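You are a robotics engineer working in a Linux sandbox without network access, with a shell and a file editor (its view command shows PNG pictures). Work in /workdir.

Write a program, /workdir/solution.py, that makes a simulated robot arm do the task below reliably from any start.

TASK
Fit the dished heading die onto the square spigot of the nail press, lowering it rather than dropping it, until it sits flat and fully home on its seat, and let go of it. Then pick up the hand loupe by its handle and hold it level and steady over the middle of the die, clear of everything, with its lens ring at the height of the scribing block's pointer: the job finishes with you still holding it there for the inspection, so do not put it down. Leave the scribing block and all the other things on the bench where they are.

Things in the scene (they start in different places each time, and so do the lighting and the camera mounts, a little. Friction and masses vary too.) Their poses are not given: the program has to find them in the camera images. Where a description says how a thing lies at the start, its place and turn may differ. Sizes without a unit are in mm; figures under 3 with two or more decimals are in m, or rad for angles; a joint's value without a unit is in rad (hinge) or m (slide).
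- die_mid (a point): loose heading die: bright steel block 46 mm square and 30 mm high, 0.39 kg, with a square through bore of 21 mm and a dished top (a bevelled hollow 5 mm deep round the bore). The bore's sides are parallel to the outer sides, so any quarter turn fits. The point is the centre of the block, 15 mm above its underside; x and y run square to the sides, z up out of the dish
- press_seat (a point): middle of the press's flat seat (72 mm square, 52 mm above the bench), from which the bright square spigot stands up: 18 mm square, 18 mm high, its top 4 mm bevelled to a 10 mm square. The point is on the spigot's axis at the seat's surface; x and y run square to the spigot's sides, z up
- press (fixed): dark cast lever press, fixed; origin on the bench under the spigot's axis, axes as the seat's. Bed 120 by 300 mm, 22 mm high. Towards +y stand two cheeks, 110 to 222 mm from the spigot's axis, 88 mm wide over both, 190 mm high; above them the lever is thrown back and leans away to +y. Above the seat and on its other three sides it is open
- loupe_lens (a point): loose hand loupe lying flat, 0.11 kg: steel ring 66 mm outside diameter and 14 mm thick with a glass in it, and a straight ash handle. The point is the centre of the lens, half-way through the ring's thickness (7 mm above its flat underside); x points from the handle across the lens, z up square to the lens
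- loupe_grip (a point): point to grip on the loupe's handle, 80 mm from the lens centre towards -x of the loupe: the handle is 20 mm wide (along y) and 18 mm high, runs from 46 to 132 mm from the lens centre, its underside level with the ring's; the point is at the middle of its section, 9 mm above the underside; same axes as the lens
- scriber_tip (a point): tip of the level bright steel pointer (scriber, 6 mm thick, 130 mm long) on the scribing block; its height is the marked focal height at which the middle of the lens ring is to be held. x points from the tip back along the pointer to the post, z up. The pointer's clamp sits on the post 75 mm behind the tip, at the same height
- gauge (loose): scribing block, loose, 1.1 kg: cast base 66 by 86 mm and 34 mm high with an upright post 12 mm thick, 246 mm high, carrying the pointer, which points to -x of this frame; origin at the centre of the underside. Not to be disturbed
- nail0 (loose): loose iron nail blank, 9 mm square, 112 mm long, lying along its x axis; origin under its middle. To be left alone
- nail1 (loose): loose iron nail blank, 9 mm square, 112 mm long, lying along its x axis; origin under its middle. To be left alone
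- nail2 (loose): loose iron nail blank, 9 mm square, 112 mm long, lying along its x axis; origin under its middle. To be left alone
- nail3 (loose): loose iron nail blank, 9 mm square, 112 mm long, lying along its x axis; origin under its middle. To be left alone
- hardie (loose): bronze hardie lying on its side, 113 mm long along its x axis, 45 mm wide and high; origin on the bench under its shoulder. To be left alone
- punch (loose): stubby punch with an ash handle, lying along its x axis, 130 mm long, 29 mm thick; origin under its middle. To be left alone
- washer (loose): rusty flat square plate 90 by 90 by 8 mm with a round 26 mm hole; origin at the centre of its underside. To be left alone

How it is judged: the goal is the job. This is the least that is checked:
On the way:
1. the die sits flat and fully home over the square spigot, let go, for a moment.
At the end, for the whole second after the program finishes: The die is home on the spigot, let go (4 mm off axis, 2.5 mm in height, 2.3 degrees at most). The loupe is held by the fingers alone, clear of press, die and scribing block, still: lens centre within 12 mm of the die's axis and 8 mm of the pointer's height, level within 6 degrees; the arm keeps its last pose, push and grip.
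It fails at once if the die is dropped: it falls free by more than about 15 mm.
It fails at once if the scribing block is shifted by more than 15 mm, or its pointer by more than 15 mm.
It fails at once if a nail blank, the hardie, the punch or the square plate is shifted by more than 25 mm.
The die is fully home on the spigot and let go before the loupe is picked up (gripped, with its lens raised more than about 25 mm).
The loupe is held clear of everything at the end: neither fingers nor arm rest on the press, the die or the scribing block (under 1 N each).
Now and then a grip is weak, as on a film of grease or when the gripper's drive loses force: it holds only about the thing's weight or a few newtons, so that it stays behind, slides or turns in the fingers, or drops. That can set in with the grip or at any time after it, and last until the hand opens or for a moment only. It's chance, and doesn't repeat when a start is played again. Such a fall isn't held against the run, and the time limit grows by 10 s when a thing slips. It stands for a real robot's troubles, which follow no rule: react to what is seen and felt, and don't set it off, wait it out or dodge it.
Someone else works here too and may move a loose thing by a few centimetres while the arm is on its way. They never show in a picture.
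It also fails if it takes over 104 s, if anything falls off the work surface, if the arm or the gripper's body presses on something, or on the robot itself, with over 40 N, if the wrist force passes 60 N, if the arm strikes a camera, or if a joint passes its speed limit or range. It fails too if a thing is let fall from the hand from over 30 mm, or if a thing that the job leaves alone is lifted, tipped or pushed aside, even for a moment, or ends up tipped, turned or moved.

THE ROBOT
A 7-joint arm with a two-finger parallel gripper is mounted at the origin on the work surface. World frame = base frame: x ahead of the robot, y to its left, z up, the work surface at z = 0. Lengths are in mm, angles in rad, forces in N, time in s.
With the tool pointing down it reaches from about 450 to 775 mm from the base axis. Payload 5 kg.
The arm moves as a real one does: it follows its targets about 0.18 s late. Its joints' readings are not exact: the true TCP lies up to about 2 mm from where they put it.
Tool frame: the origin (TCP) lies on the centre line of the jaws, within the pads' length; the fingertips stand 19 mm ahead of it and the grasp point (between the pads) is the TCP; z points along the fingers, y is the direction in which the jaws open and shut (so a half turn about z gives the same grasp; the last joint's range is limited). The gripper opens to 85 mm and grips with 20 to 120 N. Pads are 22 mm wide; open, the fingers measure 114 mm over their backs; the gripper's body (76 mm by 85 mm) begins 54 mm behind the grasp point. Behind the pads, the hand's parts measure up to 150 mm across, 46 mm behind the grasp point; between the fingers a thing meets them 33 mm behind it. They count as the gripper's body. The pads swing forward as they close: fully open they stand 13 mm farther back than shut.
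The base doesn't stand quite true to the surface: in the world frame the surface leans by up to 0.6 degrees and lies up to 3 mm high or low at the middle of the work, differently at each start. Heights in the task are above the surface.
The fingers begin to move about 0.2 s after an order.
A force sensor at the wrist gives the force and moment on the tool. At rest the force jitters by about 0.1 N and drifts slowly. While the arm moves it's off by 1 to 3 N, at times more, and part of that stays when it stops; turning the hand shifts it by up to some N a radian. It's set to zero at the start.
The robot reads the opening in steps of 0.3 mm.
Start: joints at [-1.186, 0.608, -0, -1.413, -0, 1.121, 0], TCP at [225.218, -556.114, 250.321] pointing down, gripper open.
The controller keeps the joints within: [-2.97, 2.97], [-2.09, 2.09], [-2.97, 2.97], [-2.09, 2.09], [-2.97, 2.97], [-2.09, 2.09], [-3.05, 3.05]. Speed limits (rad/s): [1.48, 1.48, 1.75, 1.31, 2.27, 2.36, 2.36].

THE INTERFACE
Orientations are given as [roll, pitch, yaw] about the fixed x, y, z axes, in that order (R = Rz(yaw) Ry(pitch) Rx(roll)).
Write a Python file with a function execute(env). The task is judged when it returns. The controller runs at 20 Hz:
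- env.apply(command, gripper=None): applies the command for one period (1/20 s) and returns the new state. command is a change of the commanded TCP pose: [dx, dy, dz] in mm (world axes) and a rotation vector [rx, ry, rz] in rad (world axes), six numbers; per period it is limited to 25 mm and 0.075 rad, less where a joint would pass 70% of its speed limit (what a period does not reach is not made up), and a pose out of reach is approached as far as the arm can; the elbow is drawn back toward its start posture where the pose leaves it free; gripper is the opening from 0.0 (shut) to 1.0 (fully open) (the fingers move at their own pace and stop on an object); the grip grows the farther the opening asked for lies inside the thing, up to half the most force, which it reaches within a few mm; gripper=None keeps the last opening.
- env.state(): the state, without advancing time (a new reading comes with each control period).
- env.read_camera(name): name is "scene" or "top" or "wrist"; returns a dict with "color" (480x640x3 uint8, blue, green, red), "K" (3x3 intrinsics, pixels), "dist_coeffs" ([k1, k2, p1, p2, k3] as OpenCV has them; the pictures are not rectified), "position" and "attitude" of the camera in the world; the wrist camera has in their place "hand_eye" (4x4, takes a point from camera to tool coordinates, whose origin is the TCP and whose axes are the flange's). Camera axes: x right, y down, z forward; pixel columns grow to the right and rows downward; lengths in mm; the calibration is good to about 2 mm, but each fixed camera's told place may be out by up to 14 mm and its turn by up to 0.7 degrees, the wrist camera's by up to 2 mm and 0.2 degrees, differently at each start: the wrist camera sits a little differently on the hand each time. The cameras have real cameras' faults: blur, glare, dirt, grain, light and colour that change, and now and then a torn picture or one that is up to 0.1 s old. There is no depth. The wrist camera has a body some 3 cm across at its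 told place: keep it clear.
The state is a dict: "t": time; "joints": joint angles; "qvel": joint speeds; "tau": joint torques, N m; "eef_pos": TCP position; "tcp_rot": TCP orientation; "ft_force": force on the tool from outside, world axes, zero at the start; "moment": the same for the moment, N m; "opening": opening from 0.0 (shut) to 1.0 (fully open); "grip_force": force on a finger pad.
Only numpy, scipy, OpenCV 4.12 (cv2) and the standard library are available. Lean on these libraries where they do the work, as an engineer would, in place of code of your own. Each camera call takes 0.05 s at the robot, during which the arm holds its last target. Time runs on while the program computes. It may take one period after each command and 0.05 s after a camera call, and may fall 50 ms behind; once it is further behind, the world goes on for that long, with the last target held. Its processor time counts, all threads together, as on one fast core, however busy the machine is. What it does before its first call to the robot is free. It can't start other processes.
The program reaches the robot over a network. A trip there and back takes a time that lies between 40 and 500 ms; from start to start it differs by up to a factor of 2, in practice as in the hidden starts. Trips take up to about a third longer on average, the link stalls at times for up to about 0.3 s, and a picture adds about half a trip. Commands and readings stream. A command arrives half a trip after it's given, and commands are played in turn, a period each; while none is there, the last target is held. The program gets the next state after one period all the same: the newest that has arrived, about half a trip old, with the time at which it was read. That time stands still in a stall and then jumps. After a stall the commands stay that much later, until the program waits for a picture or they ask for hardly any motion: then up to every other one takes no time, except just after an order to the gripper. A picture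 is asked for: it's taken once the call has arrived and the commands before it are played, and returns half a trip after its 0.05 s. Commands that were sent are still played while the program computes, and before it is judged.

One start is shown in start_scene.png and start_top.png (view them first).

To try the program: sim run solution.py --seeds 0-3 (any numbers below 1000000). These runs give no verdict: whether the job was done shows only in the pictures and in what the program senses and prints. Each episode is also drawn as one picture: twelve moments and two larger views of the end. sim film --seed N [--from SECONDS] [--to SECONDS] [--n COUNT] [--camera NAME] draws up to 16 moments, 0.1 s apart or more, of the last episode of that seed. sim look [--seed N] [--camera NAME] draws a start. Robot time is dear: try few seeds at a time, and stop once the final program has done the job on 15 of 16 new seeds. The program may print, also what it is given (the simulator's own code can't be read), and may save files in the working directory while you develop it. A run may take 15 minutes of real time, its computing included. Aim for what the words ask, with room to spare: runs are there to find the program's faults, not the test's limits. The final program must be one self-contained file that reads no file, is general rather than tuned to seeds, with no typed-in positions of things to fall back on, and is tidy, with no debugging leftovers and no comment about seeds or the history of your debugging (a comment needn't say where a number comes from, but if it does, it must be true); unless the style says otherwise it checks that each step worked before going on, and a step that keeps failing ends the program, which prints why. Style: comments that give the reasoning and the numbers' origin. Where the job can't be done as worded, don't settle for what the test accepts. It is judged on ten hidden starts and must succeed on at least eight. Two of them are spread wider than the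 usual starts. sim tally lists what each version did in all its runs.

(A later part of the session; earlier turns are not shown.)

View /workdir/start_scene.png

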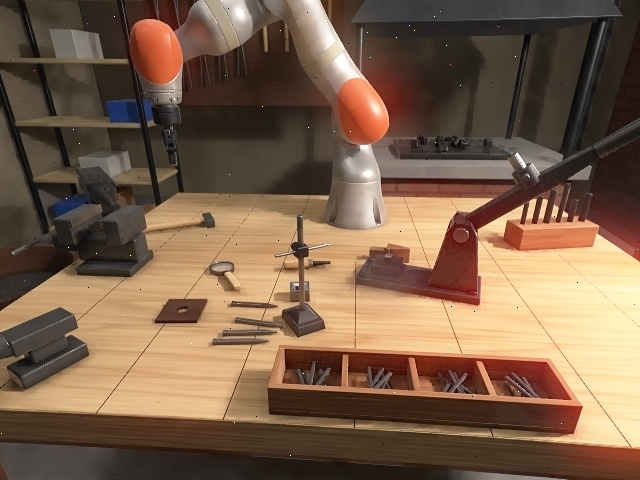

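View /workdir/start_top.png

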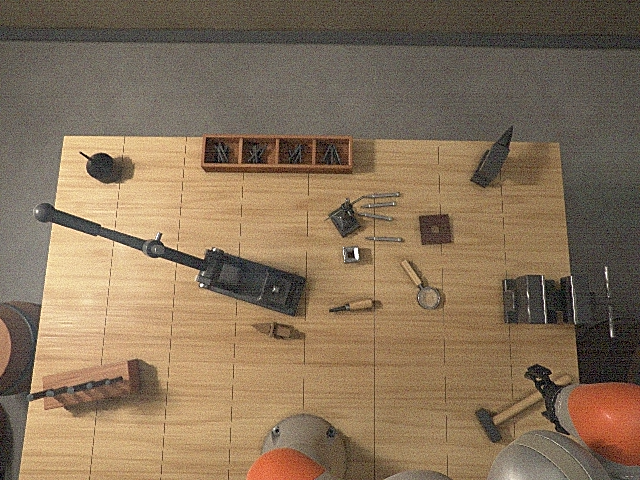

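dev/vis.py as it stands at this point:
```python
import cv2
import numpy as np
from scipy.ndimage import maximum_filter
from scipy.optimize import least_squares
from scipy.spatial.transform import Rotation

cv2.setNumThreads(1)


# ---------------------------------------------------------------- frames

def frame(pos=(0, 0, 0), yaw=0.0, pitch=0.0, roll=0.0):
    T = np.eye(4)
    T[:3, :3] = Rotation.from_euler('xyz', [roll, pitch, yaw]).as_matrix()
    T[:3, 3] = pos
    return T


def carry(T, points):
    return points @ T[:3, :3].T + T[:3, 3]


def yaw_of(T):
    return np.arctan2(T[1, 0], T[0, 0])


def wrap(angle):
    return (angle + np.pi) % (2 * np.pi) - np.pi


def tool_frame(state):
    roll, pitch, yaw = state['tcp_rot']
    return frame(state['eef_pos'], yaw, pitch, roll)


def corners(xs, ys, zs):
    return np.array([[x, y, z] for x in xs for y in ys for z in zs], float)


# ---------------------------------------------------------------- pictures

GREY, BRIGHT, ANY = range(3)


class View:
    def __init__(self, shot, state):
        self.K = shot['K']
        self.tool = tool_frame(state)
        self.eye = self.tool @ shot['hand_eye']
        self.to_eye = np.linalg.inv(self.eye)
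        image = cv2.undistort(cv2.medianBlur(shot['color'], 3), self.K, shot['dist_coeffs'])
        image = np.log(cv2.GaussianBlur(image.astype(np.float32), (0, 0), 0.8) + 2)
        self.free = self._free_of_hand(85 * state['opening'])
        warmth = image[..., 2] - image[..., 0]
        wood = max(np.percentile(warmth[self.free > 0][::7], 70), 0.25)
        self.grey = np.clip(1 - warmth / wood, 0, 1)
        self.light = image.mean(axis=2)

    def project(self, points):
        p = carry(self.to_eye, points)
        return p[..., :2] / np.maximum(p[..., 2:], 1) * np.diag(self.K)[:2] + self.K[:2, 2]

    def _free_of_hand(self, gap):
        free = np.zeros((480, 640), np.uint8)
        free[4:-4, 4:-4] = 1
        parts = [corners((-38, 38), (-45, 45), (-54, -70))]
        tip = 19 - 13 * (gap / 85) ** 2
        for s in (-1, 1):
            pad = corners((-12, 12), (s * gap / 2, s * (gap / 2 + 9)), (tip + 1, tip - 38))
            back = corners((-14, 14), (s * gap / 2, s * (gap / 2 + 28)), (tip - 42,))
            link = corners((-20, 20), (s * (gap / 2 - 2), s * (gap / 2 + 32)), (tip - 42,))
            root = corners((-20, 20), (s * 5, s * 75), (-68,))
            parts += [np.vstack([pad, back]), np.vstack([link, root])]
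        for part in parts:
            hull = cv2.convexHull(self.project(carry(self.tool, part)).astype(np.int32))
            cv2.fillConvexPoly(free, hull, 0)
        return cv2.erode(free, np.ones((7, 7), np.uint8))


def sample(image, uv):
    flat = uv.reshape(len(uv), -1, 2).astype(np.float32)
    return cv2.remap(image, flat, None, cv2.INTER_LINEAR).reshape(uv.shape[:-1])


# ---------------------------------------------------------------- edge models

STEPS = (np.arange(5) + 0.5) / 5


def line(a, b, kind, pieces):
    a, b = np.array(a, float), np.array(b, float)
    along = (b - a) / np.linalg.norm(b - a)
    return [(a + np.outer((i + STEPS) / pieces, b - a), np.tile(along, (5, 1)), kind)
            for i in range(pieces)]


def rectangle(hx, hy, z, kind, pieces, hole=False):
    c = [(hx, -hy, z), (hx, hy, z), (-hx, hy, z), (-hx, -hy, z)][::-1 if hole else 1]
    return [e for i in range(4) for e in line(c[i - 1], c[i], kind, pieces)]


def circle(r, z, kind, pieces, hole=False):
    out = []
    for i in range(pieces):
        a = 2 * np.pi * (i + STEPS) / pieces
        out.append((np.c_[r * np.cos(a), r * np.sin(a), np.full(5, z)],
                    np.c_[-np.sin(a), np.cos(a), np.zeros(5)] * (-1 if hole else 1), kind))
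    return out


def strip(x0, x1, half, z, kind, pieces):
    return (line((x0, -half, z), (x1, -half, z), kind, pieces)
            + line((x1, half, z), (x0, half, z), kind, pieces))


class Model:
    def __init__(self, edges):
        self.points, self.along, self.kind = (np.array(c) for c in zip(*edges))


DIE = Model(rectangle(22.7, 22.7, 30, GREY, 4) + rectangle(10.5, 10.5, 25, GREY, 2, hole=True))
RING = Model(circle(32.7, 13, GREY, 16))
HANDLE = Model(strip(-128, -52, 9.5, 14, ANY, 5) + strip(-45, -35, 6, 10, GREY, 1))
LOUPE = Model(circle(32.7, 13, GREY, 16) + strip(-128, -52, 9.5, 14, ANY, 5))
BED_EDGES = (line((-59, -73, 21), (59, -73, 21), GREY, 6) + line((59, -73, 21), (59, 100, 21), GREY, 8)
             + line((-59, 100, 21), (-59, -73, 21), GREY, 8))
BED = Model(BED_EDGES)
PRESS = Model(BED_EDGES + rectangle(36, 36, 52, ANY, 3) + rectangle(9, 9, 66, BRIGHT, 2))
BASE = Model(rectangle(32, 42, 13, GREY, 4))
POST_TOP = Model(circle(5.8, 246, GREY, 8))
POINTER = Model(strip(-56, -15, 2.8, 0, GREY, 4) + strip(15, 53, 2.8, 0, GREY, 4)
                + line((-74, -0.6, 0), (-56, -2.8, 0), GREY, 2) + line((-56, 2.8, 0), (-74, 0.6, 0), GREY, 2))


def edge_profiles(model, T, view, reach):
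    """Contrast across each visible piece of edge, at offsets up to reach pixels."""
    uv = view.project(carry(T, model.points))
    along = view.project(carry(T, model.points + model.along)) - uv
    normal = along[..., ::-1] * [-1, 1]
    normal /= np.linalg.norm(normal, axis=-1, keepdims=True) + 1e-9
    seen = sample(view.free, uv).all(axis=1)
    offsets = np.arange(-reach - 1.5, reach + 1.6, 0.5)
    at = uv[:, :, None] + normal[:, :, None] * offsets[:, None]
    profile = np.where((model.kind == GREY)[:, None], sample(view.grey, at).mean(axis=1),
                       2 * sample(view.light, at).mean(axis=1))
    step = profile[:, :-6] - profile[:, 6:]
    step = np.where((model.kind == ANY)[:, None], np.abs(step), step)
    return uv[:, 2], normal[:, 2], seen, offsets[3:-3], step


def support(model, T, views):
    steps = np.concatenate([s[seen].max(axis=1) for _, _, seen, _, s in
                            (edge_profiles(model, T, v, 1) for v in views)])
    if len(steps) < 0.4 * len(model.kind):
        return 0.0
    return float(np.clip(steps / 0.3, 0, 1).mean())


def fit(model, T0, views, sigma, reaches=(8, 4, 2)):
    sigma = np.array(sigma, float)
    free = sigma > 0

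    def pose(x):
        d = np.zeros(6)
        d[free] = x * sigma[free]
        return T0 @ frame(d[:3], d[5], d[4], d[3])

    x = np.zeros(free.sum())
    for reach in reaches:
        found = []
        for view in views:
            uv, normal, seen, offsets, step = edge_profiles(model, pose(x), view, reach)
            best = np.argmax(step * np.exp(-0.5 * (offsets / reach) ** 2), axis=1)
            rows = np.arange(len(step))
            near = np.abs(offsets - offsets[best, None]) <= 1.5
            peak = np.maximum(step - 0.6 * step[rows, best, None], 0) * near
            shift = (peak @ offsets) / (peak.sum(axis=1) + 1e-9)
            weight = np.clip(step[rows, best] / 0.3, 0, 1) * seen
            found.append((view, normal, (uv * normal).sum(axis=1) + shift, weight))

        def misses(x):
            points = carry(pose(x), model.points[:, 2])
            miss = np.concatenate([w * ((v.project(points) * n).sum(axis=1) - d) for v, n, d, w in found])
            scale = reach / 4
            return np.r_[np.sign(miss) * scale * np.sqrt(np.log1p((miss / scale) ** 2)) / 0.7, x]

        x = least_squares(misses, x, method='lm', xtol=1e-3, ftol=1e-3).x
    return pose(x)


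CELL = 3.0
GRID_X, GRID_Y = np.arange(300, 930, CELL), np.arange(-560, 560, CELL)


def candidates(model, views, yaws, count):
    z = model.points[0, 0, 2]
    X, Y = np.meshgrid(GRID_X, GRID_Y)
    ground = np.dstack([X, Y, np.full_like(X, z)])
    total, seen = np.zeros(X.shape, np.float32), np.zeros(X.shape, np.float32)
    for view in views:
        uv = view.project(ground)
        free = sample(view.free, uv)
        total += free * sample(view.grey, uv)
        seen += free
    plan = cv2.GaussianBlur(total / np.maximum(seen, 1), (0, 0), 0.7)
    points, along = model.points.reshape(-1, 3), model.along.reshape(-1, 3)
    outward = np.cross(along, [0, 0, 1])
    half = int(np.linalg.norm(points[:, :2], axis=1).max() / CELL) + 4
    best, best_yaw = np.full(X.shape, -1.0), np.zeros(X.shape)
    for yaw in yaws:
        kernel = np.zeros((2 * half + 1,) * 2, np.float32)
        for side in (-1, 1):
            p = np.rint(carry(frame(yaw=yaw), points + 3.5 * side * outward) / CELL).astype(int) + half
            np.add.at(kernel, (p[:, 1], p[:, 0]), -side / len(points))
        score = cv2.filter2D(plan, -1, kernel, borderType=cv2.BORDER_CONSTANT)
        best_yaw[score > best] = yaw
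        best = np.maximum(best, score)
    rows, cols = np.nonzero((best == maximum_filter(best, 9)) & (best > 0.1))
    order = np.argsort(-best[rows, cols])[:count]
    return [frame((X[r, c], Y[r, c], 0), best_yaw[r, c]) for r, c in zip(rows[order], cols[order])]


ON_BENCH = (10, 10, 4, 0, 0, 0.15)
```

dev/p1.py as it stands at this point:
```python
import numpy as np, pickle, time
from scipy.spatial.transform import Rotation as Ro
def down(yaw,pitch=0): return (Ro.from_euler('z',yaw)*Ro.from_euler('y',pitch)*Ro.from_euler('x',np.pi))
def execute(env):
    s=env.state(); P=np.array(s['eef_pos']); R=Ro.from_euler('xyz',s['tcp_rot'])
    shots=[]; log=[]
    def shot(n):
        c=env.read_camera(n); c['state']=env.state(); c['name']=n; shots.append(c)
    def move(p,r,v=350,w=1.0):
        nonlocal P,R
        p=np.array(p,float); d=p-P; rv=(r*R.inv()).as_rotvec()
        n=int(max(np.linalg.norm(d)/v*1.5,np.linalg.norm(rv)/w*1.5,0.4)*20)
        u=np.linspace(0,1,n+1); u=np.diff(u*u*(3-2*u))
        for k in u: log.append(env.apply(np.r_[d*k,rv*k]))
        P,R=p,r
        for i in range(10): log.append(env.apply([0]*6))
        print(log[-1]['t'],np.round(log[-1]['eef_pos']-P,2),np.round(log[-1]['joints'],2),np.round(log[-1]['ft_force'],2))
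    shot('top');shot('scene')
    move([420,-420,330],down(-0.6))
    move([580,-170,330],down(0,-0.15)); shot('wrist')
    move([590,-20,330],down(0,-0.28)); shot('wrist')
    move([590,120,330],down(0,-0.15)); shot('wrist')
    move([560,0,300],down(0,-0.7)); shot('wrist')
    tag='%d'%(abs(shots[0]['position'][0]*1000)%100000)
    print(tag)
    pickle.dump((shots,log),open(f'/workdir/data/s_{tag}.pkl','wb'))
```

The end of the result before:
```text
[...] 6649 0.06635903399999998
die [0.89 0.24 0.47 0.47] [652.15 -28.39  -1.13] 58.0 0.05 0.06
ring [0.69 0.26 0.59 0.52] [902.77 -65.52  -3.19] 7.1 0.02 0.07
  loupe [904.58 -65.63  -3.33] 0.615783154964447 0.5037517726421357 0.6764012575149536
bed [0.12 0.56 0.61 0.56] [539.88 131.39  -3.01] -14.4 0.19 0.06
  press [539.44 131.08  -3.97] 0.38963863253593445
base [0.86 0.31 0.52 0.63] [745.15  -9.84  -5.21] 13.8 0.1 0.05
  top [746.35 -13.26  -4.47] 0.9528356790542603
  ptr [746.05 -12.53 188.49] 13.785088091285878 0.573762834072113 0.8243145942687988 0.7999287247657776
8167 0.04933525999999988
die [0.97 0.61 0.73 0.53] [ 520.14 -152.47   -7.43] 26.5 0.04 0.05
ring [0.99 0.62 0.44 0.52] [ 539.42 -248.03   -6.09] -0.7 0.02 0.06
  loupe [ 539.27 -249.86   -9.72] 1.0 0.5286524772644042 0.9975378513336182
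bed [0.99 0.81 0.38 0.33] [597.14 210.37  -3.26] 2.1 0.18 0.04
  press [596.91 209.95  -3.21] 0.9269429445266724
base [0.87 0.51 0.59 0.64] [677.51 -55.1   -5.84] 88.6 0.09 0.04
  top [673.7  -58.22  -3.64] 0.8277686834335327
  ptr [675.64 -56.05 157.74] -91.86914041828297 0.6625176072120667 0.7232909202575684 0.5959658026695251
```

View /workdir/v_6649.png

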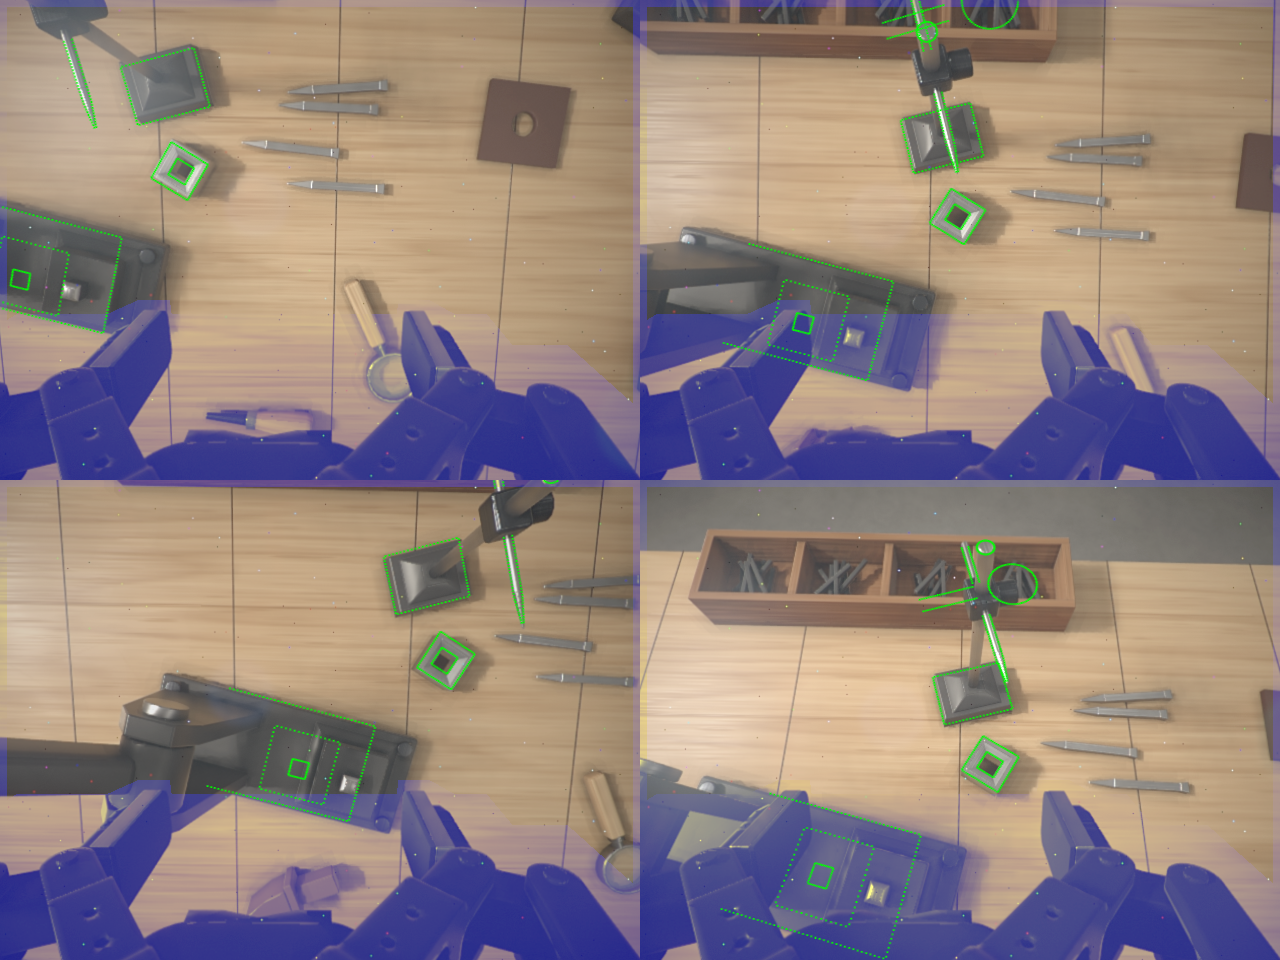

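```bash
cd /workdir; python3 - <<'E'
s=open('dev/vis.py').read()
s=s.replace("corners((-38, 38), (-45, 45), (-54, -70))","corners((-14, 14), (-45, 45), (-54, -70))")
s=s.replace("GREY, BRIGHT, ANY = range(3)","GREY, BRIGHT, STEEL, ANY = range(4)")
s=s.replace("""    profile = np.where((model.kind == GREY)[:, None], sample(view.grey, at).mean(axis=1),
                       2 * sample(view.light, at).mean(axis=1))
    step = profile[:, :-6] - profile[:, 6:]
    step = np.where((model.kind == ANY)[:, None], np.abs(step), step)
""","""    grey, light = (p[:, :-6] - p[:, 6:] for p in (sample(view.grey, at).mean(axis=1),
                                                  2 * sample(view.light, at).mean(axis=1)))
    step = np.choose(model.kind[:, None], [grey, light, np.maximum(grey, light), np.abs(light)])
""")
s=s.replace("""            link = corners((-20, 20), (s * (gap / 2 - 2), s * (gap / 2 + 32)), (tip - 42,))
            root = corners((-20, 20), (s * 5, s * 75), (-68,))""","""            link = corners((-19, 19), (s * (gap / 2 - 2), s * (gap / 2 + 28)), (tip - 38,))
            root = corners((-19, 19), (s * 10, s * 60), (-68,))""")
s=s.replace("""    def _free_of_hand""","""    def hide(self, points):
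        hull = cv2.convexHull(self.project(points).astype(np.int32))
        cv2.fillConvexPoly(self.free, hull, 0)

    def _free_of_hand""")
s=s.replace("RING = Model","DIE_ANYWHERE = Model(rectangle(22.7, 22.7, 30, STEEL, 4) + rectangle(10.5, 10.5, 25, STEEL, 2, hole=True))\nRING = Model",1)
i=s.index("POINTER = Model");j=s.index("def edge_profiles")
s=s[:i]+"POINTER = Model(strip(-54, -16, 2.8, 0, GREY, 4) + strip(16, 54, 2.8, 0, GREY, 4))\n\n\n"+s[j:]
open('dev/vis.py','w').write(s)
E
cat > dev/rest.py <<'E'


class Failure(Exception):
    pass


def best_of(model, poses, views, least):
    scores = [support(model, T, views) for T in poses]
    return poses[np.argmax(scores)] if scores and max(scores) >= least else None


def find_die(views):
    rough = candidates(DIE, views, np.radians(range(0, 90, 10)), 4)
    return best_of(DIE, [fit(DIE, T, views, ON_BENCH) for T in rough], views, 0.75)


def find_loupe(views):
    poses = []
    for T in candidates(RING, views, [0], 3):
        T = fit(RING, T, views, (10, 10, 4, 0, 0, 0))
        if support(RING, T, views) > 0.65:
            T = best_of(HANDLE, [T @ frame(yaw=a) for a in np.radians(range(0, 360, 2))], views, 0)
            poses.append(fit(LOUPE, T, views, ON_BENCH, (4, 2)))
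    return best_of(LOUPE, poses, views, 0.75)


def find_press(views):
    rough = candidates(BED, views, np.radians(range(-90, 90, 4)), 4)
    poses = [fit(PRESS, fit(BED, T, views, ON_BENCH), views, ON_BENCH, (4, 2)) for T in rough]
    return best_of(PRESS, poses, views, 0.7)


def find_gauge(views):
    rough = candidates(BASE, views, np.radians(range(0, 180, 8)), 4)
    return best_of(BASE, [fit(BASE, T, views, ON_BENCH) for T in rough], views, 0.7)


def pointer_height(gauge, views):
    top = fit(POST_TOP, gauge, views, (5, 5, 5, 0, 0, 0), (12, 6, 3))
    pointer = best_of(POINTER, [top @ frame((0, 0, h)) for h in range(80, 236, 2)], views, 0)
    pointer = fit(POINTER, pointer, views, (0, 1, 5, 0, 0, 0.05), (6, 3, 2))
    print('top', top[:3, 3], support(POST_TOP, top, views), 'ptr', pointer[:3, 3], support(POINTER, pointer, views))
    if support(POST_TOP, top, views) < 0.6 or support(POINTER, pointer, views) < 0.5:
        return None
    return pointer[2, 3] - top[2, 3]


# ---------------------------------------------------------------- arm and clearance

JOINT_RANGE = np.array([2.97, 2.09, 2.97, 2.09, 2.97, 2.09, 3.05])
JOINT_SPEED = np.array([1.48, 1.48, 1.75, 1.31, 2.27, 2.36, 2.36])
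SHOULDER, UPPER_ARM, FOREARM, WRIST_TO_TCP = 360, 420, 400, 280.4


def pose_frame(pose):
    return frame(pose[:3], pose[3], pose[4], np.pi)


def rotations(poses):
    return Rotation.from_euler('xyz', np.c_[np.full(len(poses), np.pi), poses[:, 4], poses[:, 3]])


def joints(poses):
    R = rotations(poses).as_matrix()
    wrist = poses[:, :3] - WRIST_TO_TCP * R[:, :, 2] - [0, 0, SHOULDER]
    q1 = np.arctan2(wrist[:, 1], wrist[:, 0])
    span = np.linalg.norm(wrist, axis=1)
    bend = np.arccos(np.clip((span**2 - UPPER_ARM**2 - FOREARM**2) / (2 * UPPER_ARM * FOREARM), -1, 1))
    q2 = np.arccos(wrist[:, 2] / span) - np.arctan2(FOREARM * np.sin(bend), UPPER_ARM + FOREARM * np.cos(bend))
    M = Rotation.from_euler('ZY', np.c_[q1, q2 + bend]).inv().as_matrix() @ R
    q5, q6 = np.arctan2(M[:, 1, 2], M[:, 0, 2]), np.arccos(M[:, 2, 2])
    q7 = q1 - poses[:, 3]
    q7 += wrap(np.arctan2(-M[:, 2, 1], M[:, 2, 0]) - q7)
    return np.c_[q1, q2, 0 * q1, -bend, q5, q6, q7]


def reachable(poses):
    q = joints(poses)
    return bool((np.abs(q) < JOINT_RANGE - 0.05).all() and (q[:, 3] < -0.3).all() and (q[:, 5] > 0.25).all())


def hand_spheres(gap):
    spheres = [(0, 0, -90, 45), (0, 0, -130, 45), (0, 0, -175, 53), (0, 0, -210, 56), (0, 0, -275, 80),
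               (74, 14, -123, 24), (50, 7, -130, 24)]
    for s in (-1, 1):
        spheres += [(0, s * (gap / 2 + 3), 5, 12), (0, s * (gap / 2 + 6), -17, 14),
                    (0, s * (gap / 2 + 13), -42, 21), (0, s * (gap / 4 + 24), -68, 22)]
    return np.array(spheres, float)


def box(T, xs, ys, zs):
    low, high = np.array([xs, ys, zs], float).T
    return np.linalg.inv(T @ frame((low + high) / 2)), (high - low) / 2


def clearance(poses, spheres, boxes):
    R = rotations(poses).as_matrix()
    centres = np.einsum('pij,sj->psi', R, spheres[:, :3]) + poses[:, None, :3]
    least = np.inf
    for to_box, half in boxes:
        outside = np.maximum(np.abs(carry(to_box, centres)) - half, 0)
        least = min(least, (np.linalg.norm(outside, axis=-1) - spheres[:, 3]).min())
    return least


def between(path, count=12):
    return np.vstack([np.linspace(a, b, count) for a, b in zip(path, path[1:])])


def shifted(pose, offset):
    return pose + np.r_[offset, 0, 0]


def backed_off(pose, distance):
    return shifted(pose, -distance * pose_frame(pose)[:3, 2])


def turns_of(yaw, position):
    """The yaw, by whole turns brought to the middle of the last joint's range."""
    bearing = np.arctan2(position[1], position[0])
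    return bearing + wrap(yaw - bearing)


PERIOD = 0.05


class Arm:
    def __init__(self, env):
        self.env = env
        self.state = env.state()
        self.sent = tool_frame(self.state)
        self.pose = np.r_[self.sent[:3, 3], yaw_of(self.sent), 0]

    gap = property(lambda self: 85 * self.state['opening'])
    force = property(lambda self: np.array(self.state['ft_force']))

    def step(self, pose=None, gripper=None):
        if pose is not None:
            self.pose = np.array(pose, float)
        T = pose_frame(self.pose)
        turn = Rotation.from_matrix(T[:3, :3] @ self.sent[:3, :3].T).as_rotvec()
        self.state = self.env.apply(np.r_[T[:3, 3] - self.sent[:3, 3], turn], gripper)
        self.sent = T

    def wait(self, seconds):
        for _ in range(round(seconds / PERIOD)):
            self.step()

    def move(self, goal, speed=400, stop=None):
        start, change = self.pose, goal - self.pose
        rates = np.abs(np.diff(joints(np.linspace(start, goal, 11)), axis=0)).max(axis=0) * 10
        seconds = 1.5 * max(np.linalg.norm(change[:3]) / speed, np.linalg.norm(change[3:]) / 1.35,
                            (rates / (0.58 * JOINT_SPEED)).max())
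        seconds = max(seconds, np.sqrt(6 * np.linalg.norm(change[:3]) / 1200))
        for u in np.linspace(0, 1, int(seconds / PERIOD) + 3)[1:]:
            self.step(start + change * u * u * (3 - 2 * u))
            if stop and stop():
                return False
        return True

    def miss(self):
        T = tool_frame(self.state)
        turn = Rotation.from_matrix(T[:3, :3] @ self.sent[:3, :3].T).magnitude()
        return max(np.linalg.norm(T[:3, 3] - self.sent[:3, 3]), 150 * turn)

    def still(self):
        return np.abs(self.state['qvel']).max() < 0.025

    def look(self, settle=0.5):
        self.wait(settle)
        for _ in range(4):
            shot = self.env.read_camera('wrist')
            self.state = self.env.state()
            if self.still():
                break
            self.wait(0.15)
        view = View(shot, self.state)
        if self.miss() > 0.7:
            print('miss', self.miss())
            self.catch_up()
        return view

    def catch_up(self):
        goal, T = self.pose, tool_frame(self.state)
        self.sent = T
        roll, pitch, yaw = self.state['tcp_rot']
        self.pose = np.r_[T[:3, 3], goal[3] + wrap(yaw - goal[3]), pitch]
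        self.move(goal)

    def open(self, gap):
        self.step(gripper=gap / 85)

    def await_fingers(self):
        start, since, gap = self.state['t'], self.state['t'], self.gap
        first = gap
        while self.state['t'] < start + 2.5:
            self.step()
            if abs(self.gap - gap) > 0.4 or abs(self.gap - first) < 1:
                since, gap = self.state['t'], self.gap
            elif self.state['t'] > since + 0.2:
                return


# ---------------------------------------------------------------- the job

SEAT, SPIGOT_TOP = 52, 70
DIE_GRIP, LOUPE_GRIP = np.array([0, 0, 25.0]), np.array([-80, 0, 22.0])
DIE_GAP, LOUPE_GAP = 72, 46
ROOM = 25


class Job:
    def __init__(self, env):
        self.arm = Arm(env)
        self.load = np.zeros((0, 4))
        self.die = self.loupe = self.press = self.gauge = self.height = None

    def say(self, *a):
        print('%.1f' % self.arm.state['t'], *a)

    def obstacles(self):
        boxes = []
        if self.press is not None:
            P = self.press
            boxes += [box(P, (-60, 60), (-75, 227), (0, 28)), box(P, (-36, 36), (-36, 36), (0, SEAT)),
                      box(P, (-9, 9), (-9, 9), (0, SPIGOT_TOP)), box(P, (-50, 50), (110, 222), (0, 195)),
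                      box(P @ frame((0, 166, 160), roll=0.65), (-35, 35), (0, 700), (-40, 60))]
        if self.gauge is not None:
            G = self.gauge
            low, high = (80, 246) if self.height is None else (self.height, self.height)
            boxes += [box(G, (-33, 33), (-43, 43), (0, 20)), box(G, (-20, 20), (-25, 25), (0, 34)),
                      box(G, (-6, 6), (-6, 6), (0, 246)), box(G, (-75, 75), (-3, 3), (low - 3, high + 3)),
                      box(G, (-14, 14), (-28, 28), (low - 14, high + 14))]
        return boxes

    def room(self, path, gap, load=None):
        poses = between(path)
        if not reachable(poses):
            return -np.inf
        spheres = np.vstack([hand_spheres(gap), self.load if load is None else load])
        return clearance(poses, spheres, self.obstacles())

    def travel(self, goal, gap=85, stop=None):
        start = self.arm.pose
        routes = [[start, goal]]
        for z in (0, 130, 200, 330):
            a, b = (np.r_[p[:2], max(p[2], z), p[3:]] for p in (start, goal))
            for pull in (0, 40, 80, 140):
                a2, b2 = (shifted(p, np.r_[-pull * p[:2] / np.linalg.norm(p[:2]), 0]) for p in (a, b))
                routes += [[start, a2, goal], [start, b2, goal], [start, (a2 + b2) / 2, goal],
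                           [start, a2, b2, goal]]
                if pull:
                    inner = [np.r_[p[:2] - [pull, 0], p[2:]] for p in (start, goal)]
                    routes.append([start, inner[0], a2, b2, inner[1], goal])
        routes.sort(key=lambda r: np.linalg.norm(np.diff(r, axis=0)[:, :3], axis=1).sum() + 40 * len(r))
        wanted = min(ROOM, *(self.room([p, p], gap) - 2 for p in (start, goal)))
        best = (-np.inf, None)
        for route in routes:
            best = max(best, (self.room(route, gap), route), key=lambda c: c[0])
            if best[0] >= wanted:
                break
        self.say('travel', goal, 'room %.0f' % best[0], len(best[1] or []))
        if best[0] < 3:
            raise Failure('no clear way to the next pose')
        return all(self.arm.move(p, stop=stop) for p in best[1][1:] if np.abs(p - self.arm.pose).max() > 1e-6)

    # -------- survey

    def survey(self):
        views = []
        for y in (-250, -30, 190):
            self.travel(np.array([500, y, 380, 0, -0.28]))
            views.append(self.arm.look())
        self.gauge = find_gauge(views)
        if self.gauge is None:
            raise Failure('scribing block not found')
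        close = []
        across = self.gauge[:2, 1] * np.sign(self.gauge[1, 1])
        for side in (1, -1):
            eye = np.r_[self.gauge[:2, 3] + [-130, 0] + side * 110 * across, 480]
            pitch = -0.12 - np.arctan2(self.gauge[0, 3] - eye[0], eye[2] - 150)
            self.travel(np.r_[eye - frame(pitch=pitch)[:3, :3] @ [74, -14, 123], 0, pitch])
            close.append(self.arm.look())
        views += close
        self.gauge = fit(BASE, self.gauge, views, ON_BENCH, (4, 2))
        self.height = pointer_height(self.gauge, close)
        self.press, self.die, self.loupe = find_press(views), find_die(views), find_loupe(views)
        for n in ('gauge', 'press', 'die', 'loupe'):
            T = getattr(self, n)
            self.say(n, None if T is None else np.r_[T[:3, 3], yaw_of(T)])
        self.say('height', self.height)

    # -------- die

    def seat_poses(self, held, turn):
        die = self.press @ frame((0, 0, SEAT), turn * np.pi / 2)
        tool = die @ np.linalg.inv(held)
        home = np.r_[tool[:3, 3], turns_of(yaw_of(tool), tool[:3, 3]), -np.arcsin(tool[2, 0])]
        aside = shifted(home, [-40 * np.cos(home[3]), -40 * np.sin(home[3]), 45])
        return home, aside

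    def best_seating(self, held, yaw_now):
        options = []
        for turn in range(4):
            home, aside = self.seat_poses(held, turn)
            room = min(self.room([aside, shifted(home, [0, 0, 45])], 46),
                       self.room([shifted(home, [0, 0, 20]), backed_off(home, 70)], DIE_GAP))
            options.append((min(room, ROOM) - 2 * abs(home[3] - yaw_now), turn))
        return max(options)

    def plan_die_grasp(self):
        options = []
        centre = carry(self.die, DIE_GRIP)
        for turn in range(4):
            die = self.die @ frame(yaw=turn * np.pi / 2)
            for pitch in (0, 0.15, -0.15, 0.3, -0.3, 0.42, -0.42, 0.55):
                grasp = np.r_[centre, turns_of(yaw_of(die), centre), pitch]
                hover = backed_off(grasp, 55)
                room = self.room([grasp, backed_off(grasp, 85)], DIE_GAP)
                if room > 3:
                    seating = self.best_seating(np.linalg.inv(pose_frame(grasp)) @ die, grasp[3])[0]
                    score = min(room, ROOM, seating + 5) - 20 * abs(pitch) - 1.5 * abs(grasp[3] - self.arm.pose[3])
                    options.append((score, room, grasp, hover, die))
                    if room >= ROOM and pitch == 0:
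                        break
        if not options:
            raise Failure('no room to grip the die')
        score, room, grasp, hover, self.die = max(options, key=lambda o: o[0])
        self.say('die grasp', grasp, score, room)
        return grasp, hover

    def die_in_hand(self, view, held):
        T = fit(DIE_ANYWHERE, view.tool @ held, [view], (4, 2, 4, 0.01, 0.08, 0.01), (14, 6, 3))
        self.say('die in hand', (np.linalg.inv(view.tool) @ T)[:3, 3], Rotation.from_matrix((np.linalg.inv(view.tool) @ T)[:3, :3]).as_euler('xyz'), support(DIE_ANYWHERE, T, [view]), self.arm.gap, self.arm.state['grip_force'])
        return np.linalg.inv(view.tool) @ T

    def pick_die(self):
        arm = self.arm
        grasp, hover = self.plan_die_grasp()
        arm.open(DIE_GAP)
        self.travel(hover, DIE_GAP)
        view = arm.look()
        self.die = fit(DIE, self.die, [view], ON_BENCH, (16, 6, 3))
        self.say('die', self.die[:3, 3], yaw_of(self.die), support(DIE, self.die, [view]))
        grasp[:3], grasp[3] = carry(self.die, DIE_GRIP), grasp[3] + wrap(yaw_of(self.die) - grasp[3])
        arm.move(backed_off(grasp, 40))
        arm.move(grasp, 80)
        arm.wait(0.1)
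        arm.open(30)
        arm.await_fingers()
        held = self.die_in_hand(arm.look(0), np.linalg.inv(pose_frame(grasp)) @ self.die)
        arm.move(shifted(grasp, [0, 0, 10]), 60)
        held = self.die_in_hand(arm.look(), held)
        arm.move(backed_off(grasp, 80))
        return held

    def seat_die(self, held):
        arm = self.arm
        turn = self.best_seating(held, arm.pose[3])[1]
        self.load = np.c_[carry(held, corners((-12, 12), (-12, 12), (12,))), np.full(4, 17)]
        self.travel(self.seat_poses(held, turn)[1], 46)
        view = arm.look()
        held = self.die_in_hand(view, held)
        view.hide(carry(view.tool @ held, corners((-26, 26), (-26, 26), (-3, 33))))
        self.press = fit(PRESS, self.press, [view], ON_BENCH, (12, 6, 3))
        self.say('press', self.press[:3, 3], yaw_of(self.press), support(PRESS, self.press, [view]))
        self.load = np.zeros((0, 4))
        home = self.seat_poses(held, turn)[0]
        arm.move(shifted(home, [0, 0, 26]))
        arm.look()
        zero = arm.force
        while arm.pose[2] > home[2] - 6:
            arm.step(shifted(arm.pose, [0, 0, -0.15]))
            f = arm.force - zero
            if np.linalg.norm(f) > 2:
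                self.say(arm.pose[2] - home[2], arm.state['eef_pos'] - home[:3], f)
            if np.linalg.norm(f) > 6:
                break
        for _ in range(14):
            arm.step()
            self.say(arm.pose[2] - home[2], arm.state['eef_pos'] - home[:3], arm.force - zero)
        self.die_in_hand(arm.look(0), held)
        arm.open(DIE_GAP)
        arm.await_fingers()
        arm.move(backed_off(home, 70))
        view = arm.look()
        die = fit(DIE_ANYWHERE, self.press @ frame((0, 0, SEAT)), [view], ON_BENCH)
        self.say('seated', (np.linalg.inv(self.press) @ die)[:3, 3], support(DIE_ANYWHERE, die, [view]))
        self.die = die

    def pick_loupe(self):
        arm = self.arm

        def grasp_pose():
            centre = carry(self.loupe, LOUPE_GRIP)
            bearing = np.arctan2(centre[1], centre[0])
            return np.r_[centre, bearing + np.clip(wrap(yaw_of(self.loupe) - bearing), -2.97, 2.97), 0]
        arm.move(shifted(arm.pose, [0, 0, 10]))
        arm.open(LOUPE_GAP)
        self.travel(shifted(grasp_pose(), [0, 0, 70]))
        view = arm.look()
        self.loupe = fit(LOUPE, self.loupe, [view], ON_BENCH, (16, 6, 3))
        self.say('loupe', self.loupe[:3, 3], yaw_of(self.loupe), support(LOUPE, self.loupe, [view]))
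        grasp = grasp_pose()
        arm.move(shifted(grasp, [0, 0, 30]))
        arm.move(shifted(grasp, [0, 0, 6]), 80)
        view = arm.look()
        T = fit(LOUPE, self.loupe, [view], ON_BENCH, (16, 6, 3))
        self.say('loupe', T[:3, 3], yaw_of(T), support(LOUPE, T, [view]))
        zero = arm.force
        while arm.pose[2] > grasp[2] - 12 and (arm.force - zero)[2] < 3:
            arm.step(shifted(arm.pose, [0, 0, -0.1]))
        self.say('bench touch', arm.state['eef_pos'] - grasp[:3], arm.force - zero, arm.gap)
        grasp[2] = arm.state['eef_pos'][2] + 6
        arm.move(grasp)
        arm.open(5)
        arm.await_fingers()
        held = self.loupe_in_hand(arm.look(0), np.linalg.inv(pose_frame(grasp)) @ self.loupe)
        arm.move(shifted(grasp, [0, 0, 15]), 60)
        held = self.loupe_in_hand(arm.look(), held)
        arm.move(shifted(grasp, [0, 0, 90]))
        return held

    def loupe_in_hand(self, view, held):
        T = fit(LOUPE, view.tool @ held, [view], (4, 2, 4, 0, 0, 0.03), (14, 6, 3))
        self.say('loupe in hand', (np.linalg.inv(view.tool) @ T)[:3, 3], support(LOUPE, T, [view]), self.arm.gap, self.arm.state['grip_force'], self.arm.state['moment'])
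        return np.linalg.inv(view.tool) @ T

    def hold_loupe(self, held):
        arm = self.arm
        self.load = np.c_[carry(held, np.array([[0, 0, 7], [-115, 0, 9]])), [35, 20]]
        lens = np.r_[self.die[:2, 3], self.press[2, 3] + self.height]
        options = []
        for yaw in np.arange(-3, 3.1, 0.2):
            pose = np.r_[lens - frame(yaw=yaw, roll=np.pi)[:3, :3] @ carry(held, np.array([0, 0, 7])), yaw, 0]
            options.append((min(self.room([pose, pose], 20), 40) - 4 * abs(yaw - arm.pose[3]), pose))
        self.travel(max(options, key=lambda o: o[0])[1], 20)
        self.loupe_in_hand(arm.look(), held)
        self.loupe_in_hand(arm.look(1), held)
        arm.env.read_camera('scene')

    def run(self):
        self.survey()
        self.seat_die(self.pick_die())
        self.hold_loupe(self.pick_loupe())


def execute(env):
    try:
        Job(env).run()
    except Failure as why:
        print('Stopped:', why)
E
cat > dev/rec.py <<'E'


_execute = execute
def execute(env):
    import pickle, traceback
    np.set_printoptions(precision=2, suppress=True, linewidth=150)
    shots, log = [], []
    class E:
        def state(self): return env.state()
        def apply(self, c, g=None):
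            s = env.apply(c, g); log.append((np.array(c), g, s)); return s
        def read_camera(self, n):
            c = env.read_camera(n); d = dict(c); d['state'] = env.state(); d['name'] = n; shots.append(d); return c
    try:
        _execute(E())
    except Exception:
        print(traceback.format_exc())
    finally:
        tag = '%d' % (abs(shots[0]['hand_eye'][0, 3] * 1e5) % 100000)
        print('tag', tag, 'pictures', len(shots))
        pickle.dump((shots, log), open(f'/workdir/data/s_{tag}.pkl', 'wb'))
E
cat dev/vis.py dev/rest.py dev/rec.py > dev/try.py; sim run dev/try.py --seeds 3
```

```text
seed 3: ran (10.61 s, 0.14 s of it while the program computed)
  peaks (forces smoothed over 0.04 s; joint_speed as a share of its limit): {'wrist_N': 1.57, 'joint_speed': 0.38}
  printed:
    0.0 travel [ 500.   -250.    380.      0.     -0.28] room inf 2
    3.1 travel [500.   -30.   380.     0.    -0.28] room inf 2
    6.4 travel [500.   190.   380.     0.    -0.28] room inf 2
    9.0 travel [467.82 -40.2  339.52   0.    -0.75] room -inf 0
    Stopped: no clear way to the next pose
    tag 75680 pictures 7
seed 3 drawn, picture: /workdir/pics/film_5_3.png
1 run
```

```bash
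cd /workdir; python3 - <<'E'
import pickle,numpy as np
np.set_printoptions(precision=3,suppress=True,linewidth=150)
sh,log=pickle.load(open('data/s_75680.pkl','rb'))
for s in sh: print(s['state']['t'],s['state']['eef_pos'],s['state']['qvel'])
E
python3 dev/t1.py 75680
```

View /workdir/v_75680.png

```text
2.5417 [ 499.993 -250.007  379.992] [ 0.029 -0.003 -0.034 -0.     0.013  0.001 -0.007]
3.1083 [ 500.001 -249.994  379.999] [ 0.021  0.001 -0.024 -0.001  0.012  0.    -0.007]
5.1833 [499.997 -30.012 380.   ] [ 0.035 -0.002 -0.036 -0.     0.004  0.001 -0.002]
5.75 [499.998 -30.    380.   ] [ 0.03   0.001 -0.03   0.003  0.005  0.001 -0.002]
6.375 [499.997 -29.996 379.999] [ 0.022  0.001 -0.023 -0.002  0.007  0.003 -0.003]
8.4167 [499.996 189.973 379.994] [ 0.049 -0.003 -0.055  0.002  0.016 -0.004 -0.011]
9.0417 [499.993 190.002 379.993] [ 0.022 -0.001 -0.024  0.003  0.007 -0.002 -0.005]
75680 0.09809929200000012
die [0.99 0.33 0.39 0.12] [ 519.81 -152.57   -7.51] 26.9 0.05 0.1
ring [0.99 0.64 0.05 0.53] [ 539.7  -249.03   -6.19] -0.1 0.03 0.09
  loupe [ 539.66 -249.76   -7.93] 1.0 0.5441747188568115 1.0
bed [0.99 0.82 0.68 0.68] [597.43 209.29  -1.47] 1.9 0.19 0.08
  press [596.95 208.72  -0.87] 0.9518823027610779
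base [0.81 0.54 0.37 0.52] [678.23 -55.73  -1.06] 89.1 0.11 0.08
  top [674.25 -58.76  -2.86] 0.8432928323745728
  ptr [678.35 -55.73 153.84] 89.17255690487592 0.7383133172988892 0.6016706824302673 0.6016706824302673
```

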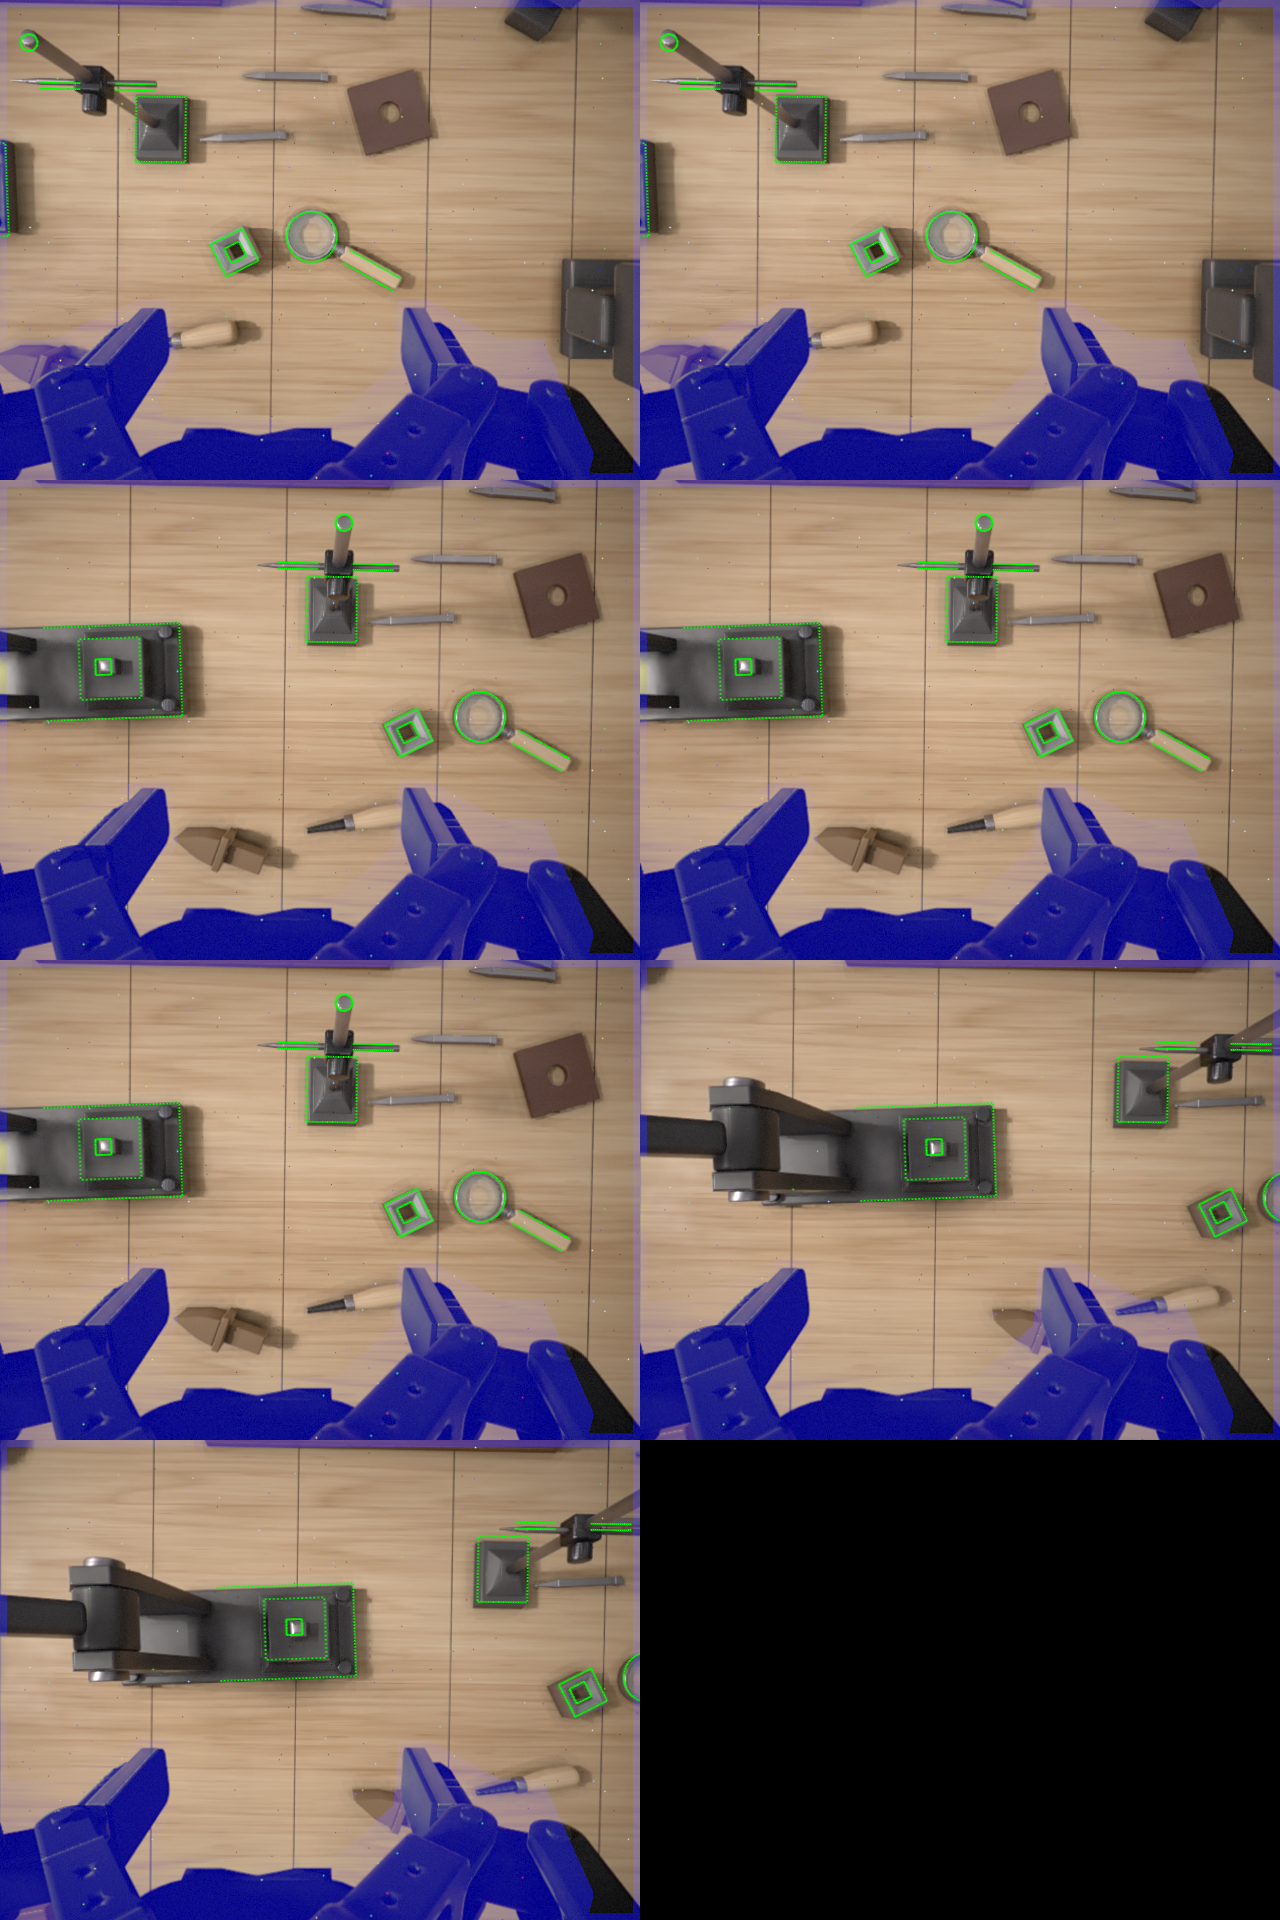

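```bash
cd /workdir; python3 - <<'E'
s=open('dev/rest.py').read()
s=s.replace("""        return np.abs(self.state['qvel']).max() < 0.025
""","""        return self.miss() < 0.3 or np.abs(np.array(self.state['qvel'])[[1, 3, 5, 6]]).max() < 0.015
""").replace("settle=0.5","settle=0.4")
s=s.replace("""            eye = np.r_[self.gauge[:2, 3] + [-130, 0] + side * 110 * across, 480]
            pitch = -0.12 - np.arctan2(self.gauge[0, 3] - eye[0], eye[2] - 150)
""","""            eye = np.r_[self.gauge[:2, 3] + [-80, 0] + side * 100 * across, 480]
            pitch = min(-0.02 - np.arctan2(self.gauge[0, 3] - eye[0], eye[2] - 150), -0.2)
            eye[0] = max(eye[0], 530)
""")
open('dev/rest.py','w').write(s)
E
cat dev/vis.py dev/rest.py dev/rec.py > dev/try.py; sim run dev/try.py --seeds 3
```

```text
seed 3: stopped at 15.48 s: the force at the wrist passed 60 N (15.48 s, 0.81 s of it while the program computed)
  peaks (forces smoothed over 0.04 s; joint_speed as a share of its limit): {'wrist_N': 66.74, 'joint_speed': 0.46}; upsets: ['die was moved 25 mm at 12.8 s']
  printed:
    0.0 travel [ 500.   -250.    380.      0.     -0.28] room inf 2
    2.5 travel [500.   -30.   380.     0.    -0.28] room inf 2
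    4.5 travel [500.   190.   380.     0.    -0.28] room inf 2
    6.4 travel [526.8  -39.66 336.49   0.    -0.52] room 130 2
    8.7 travel [650.07 -43.17 344.75   0.    -0.2 ] room 71 2
    top [674.57 -59.28  -4.57] 0.7175374031066895 ptr [675.51 -59.29 161.24] 0.9638392329216003
    11.1 gauge [678.25 -55.41  -1.25   1.56]
    11.1 press [598.07 207.11  -4.14   0.03]
    11.1 die [ 519.83 -152.21   -7.37    0.46]
    11.1 loupe [ 539.64 -248.92   -6.23    1.06]
    11.1 height 165.81445014180264
    11.1 die grasp [ 519.83 -152.21   17.63    0.46    0.  ] 24.30651473232078 57.96184137977828
    11.8 travel [ 519.83 -152.21   72.63    0.46    0.  ] room 53 2
    14.1 die [ 516.69 -148.41   -3.85] 0.45821382031379154 0.30750977993011475
    tag 75680 pictures 6
seed 3 drawn, picture: /workdir/pics/film_6_3.png
1 run
```

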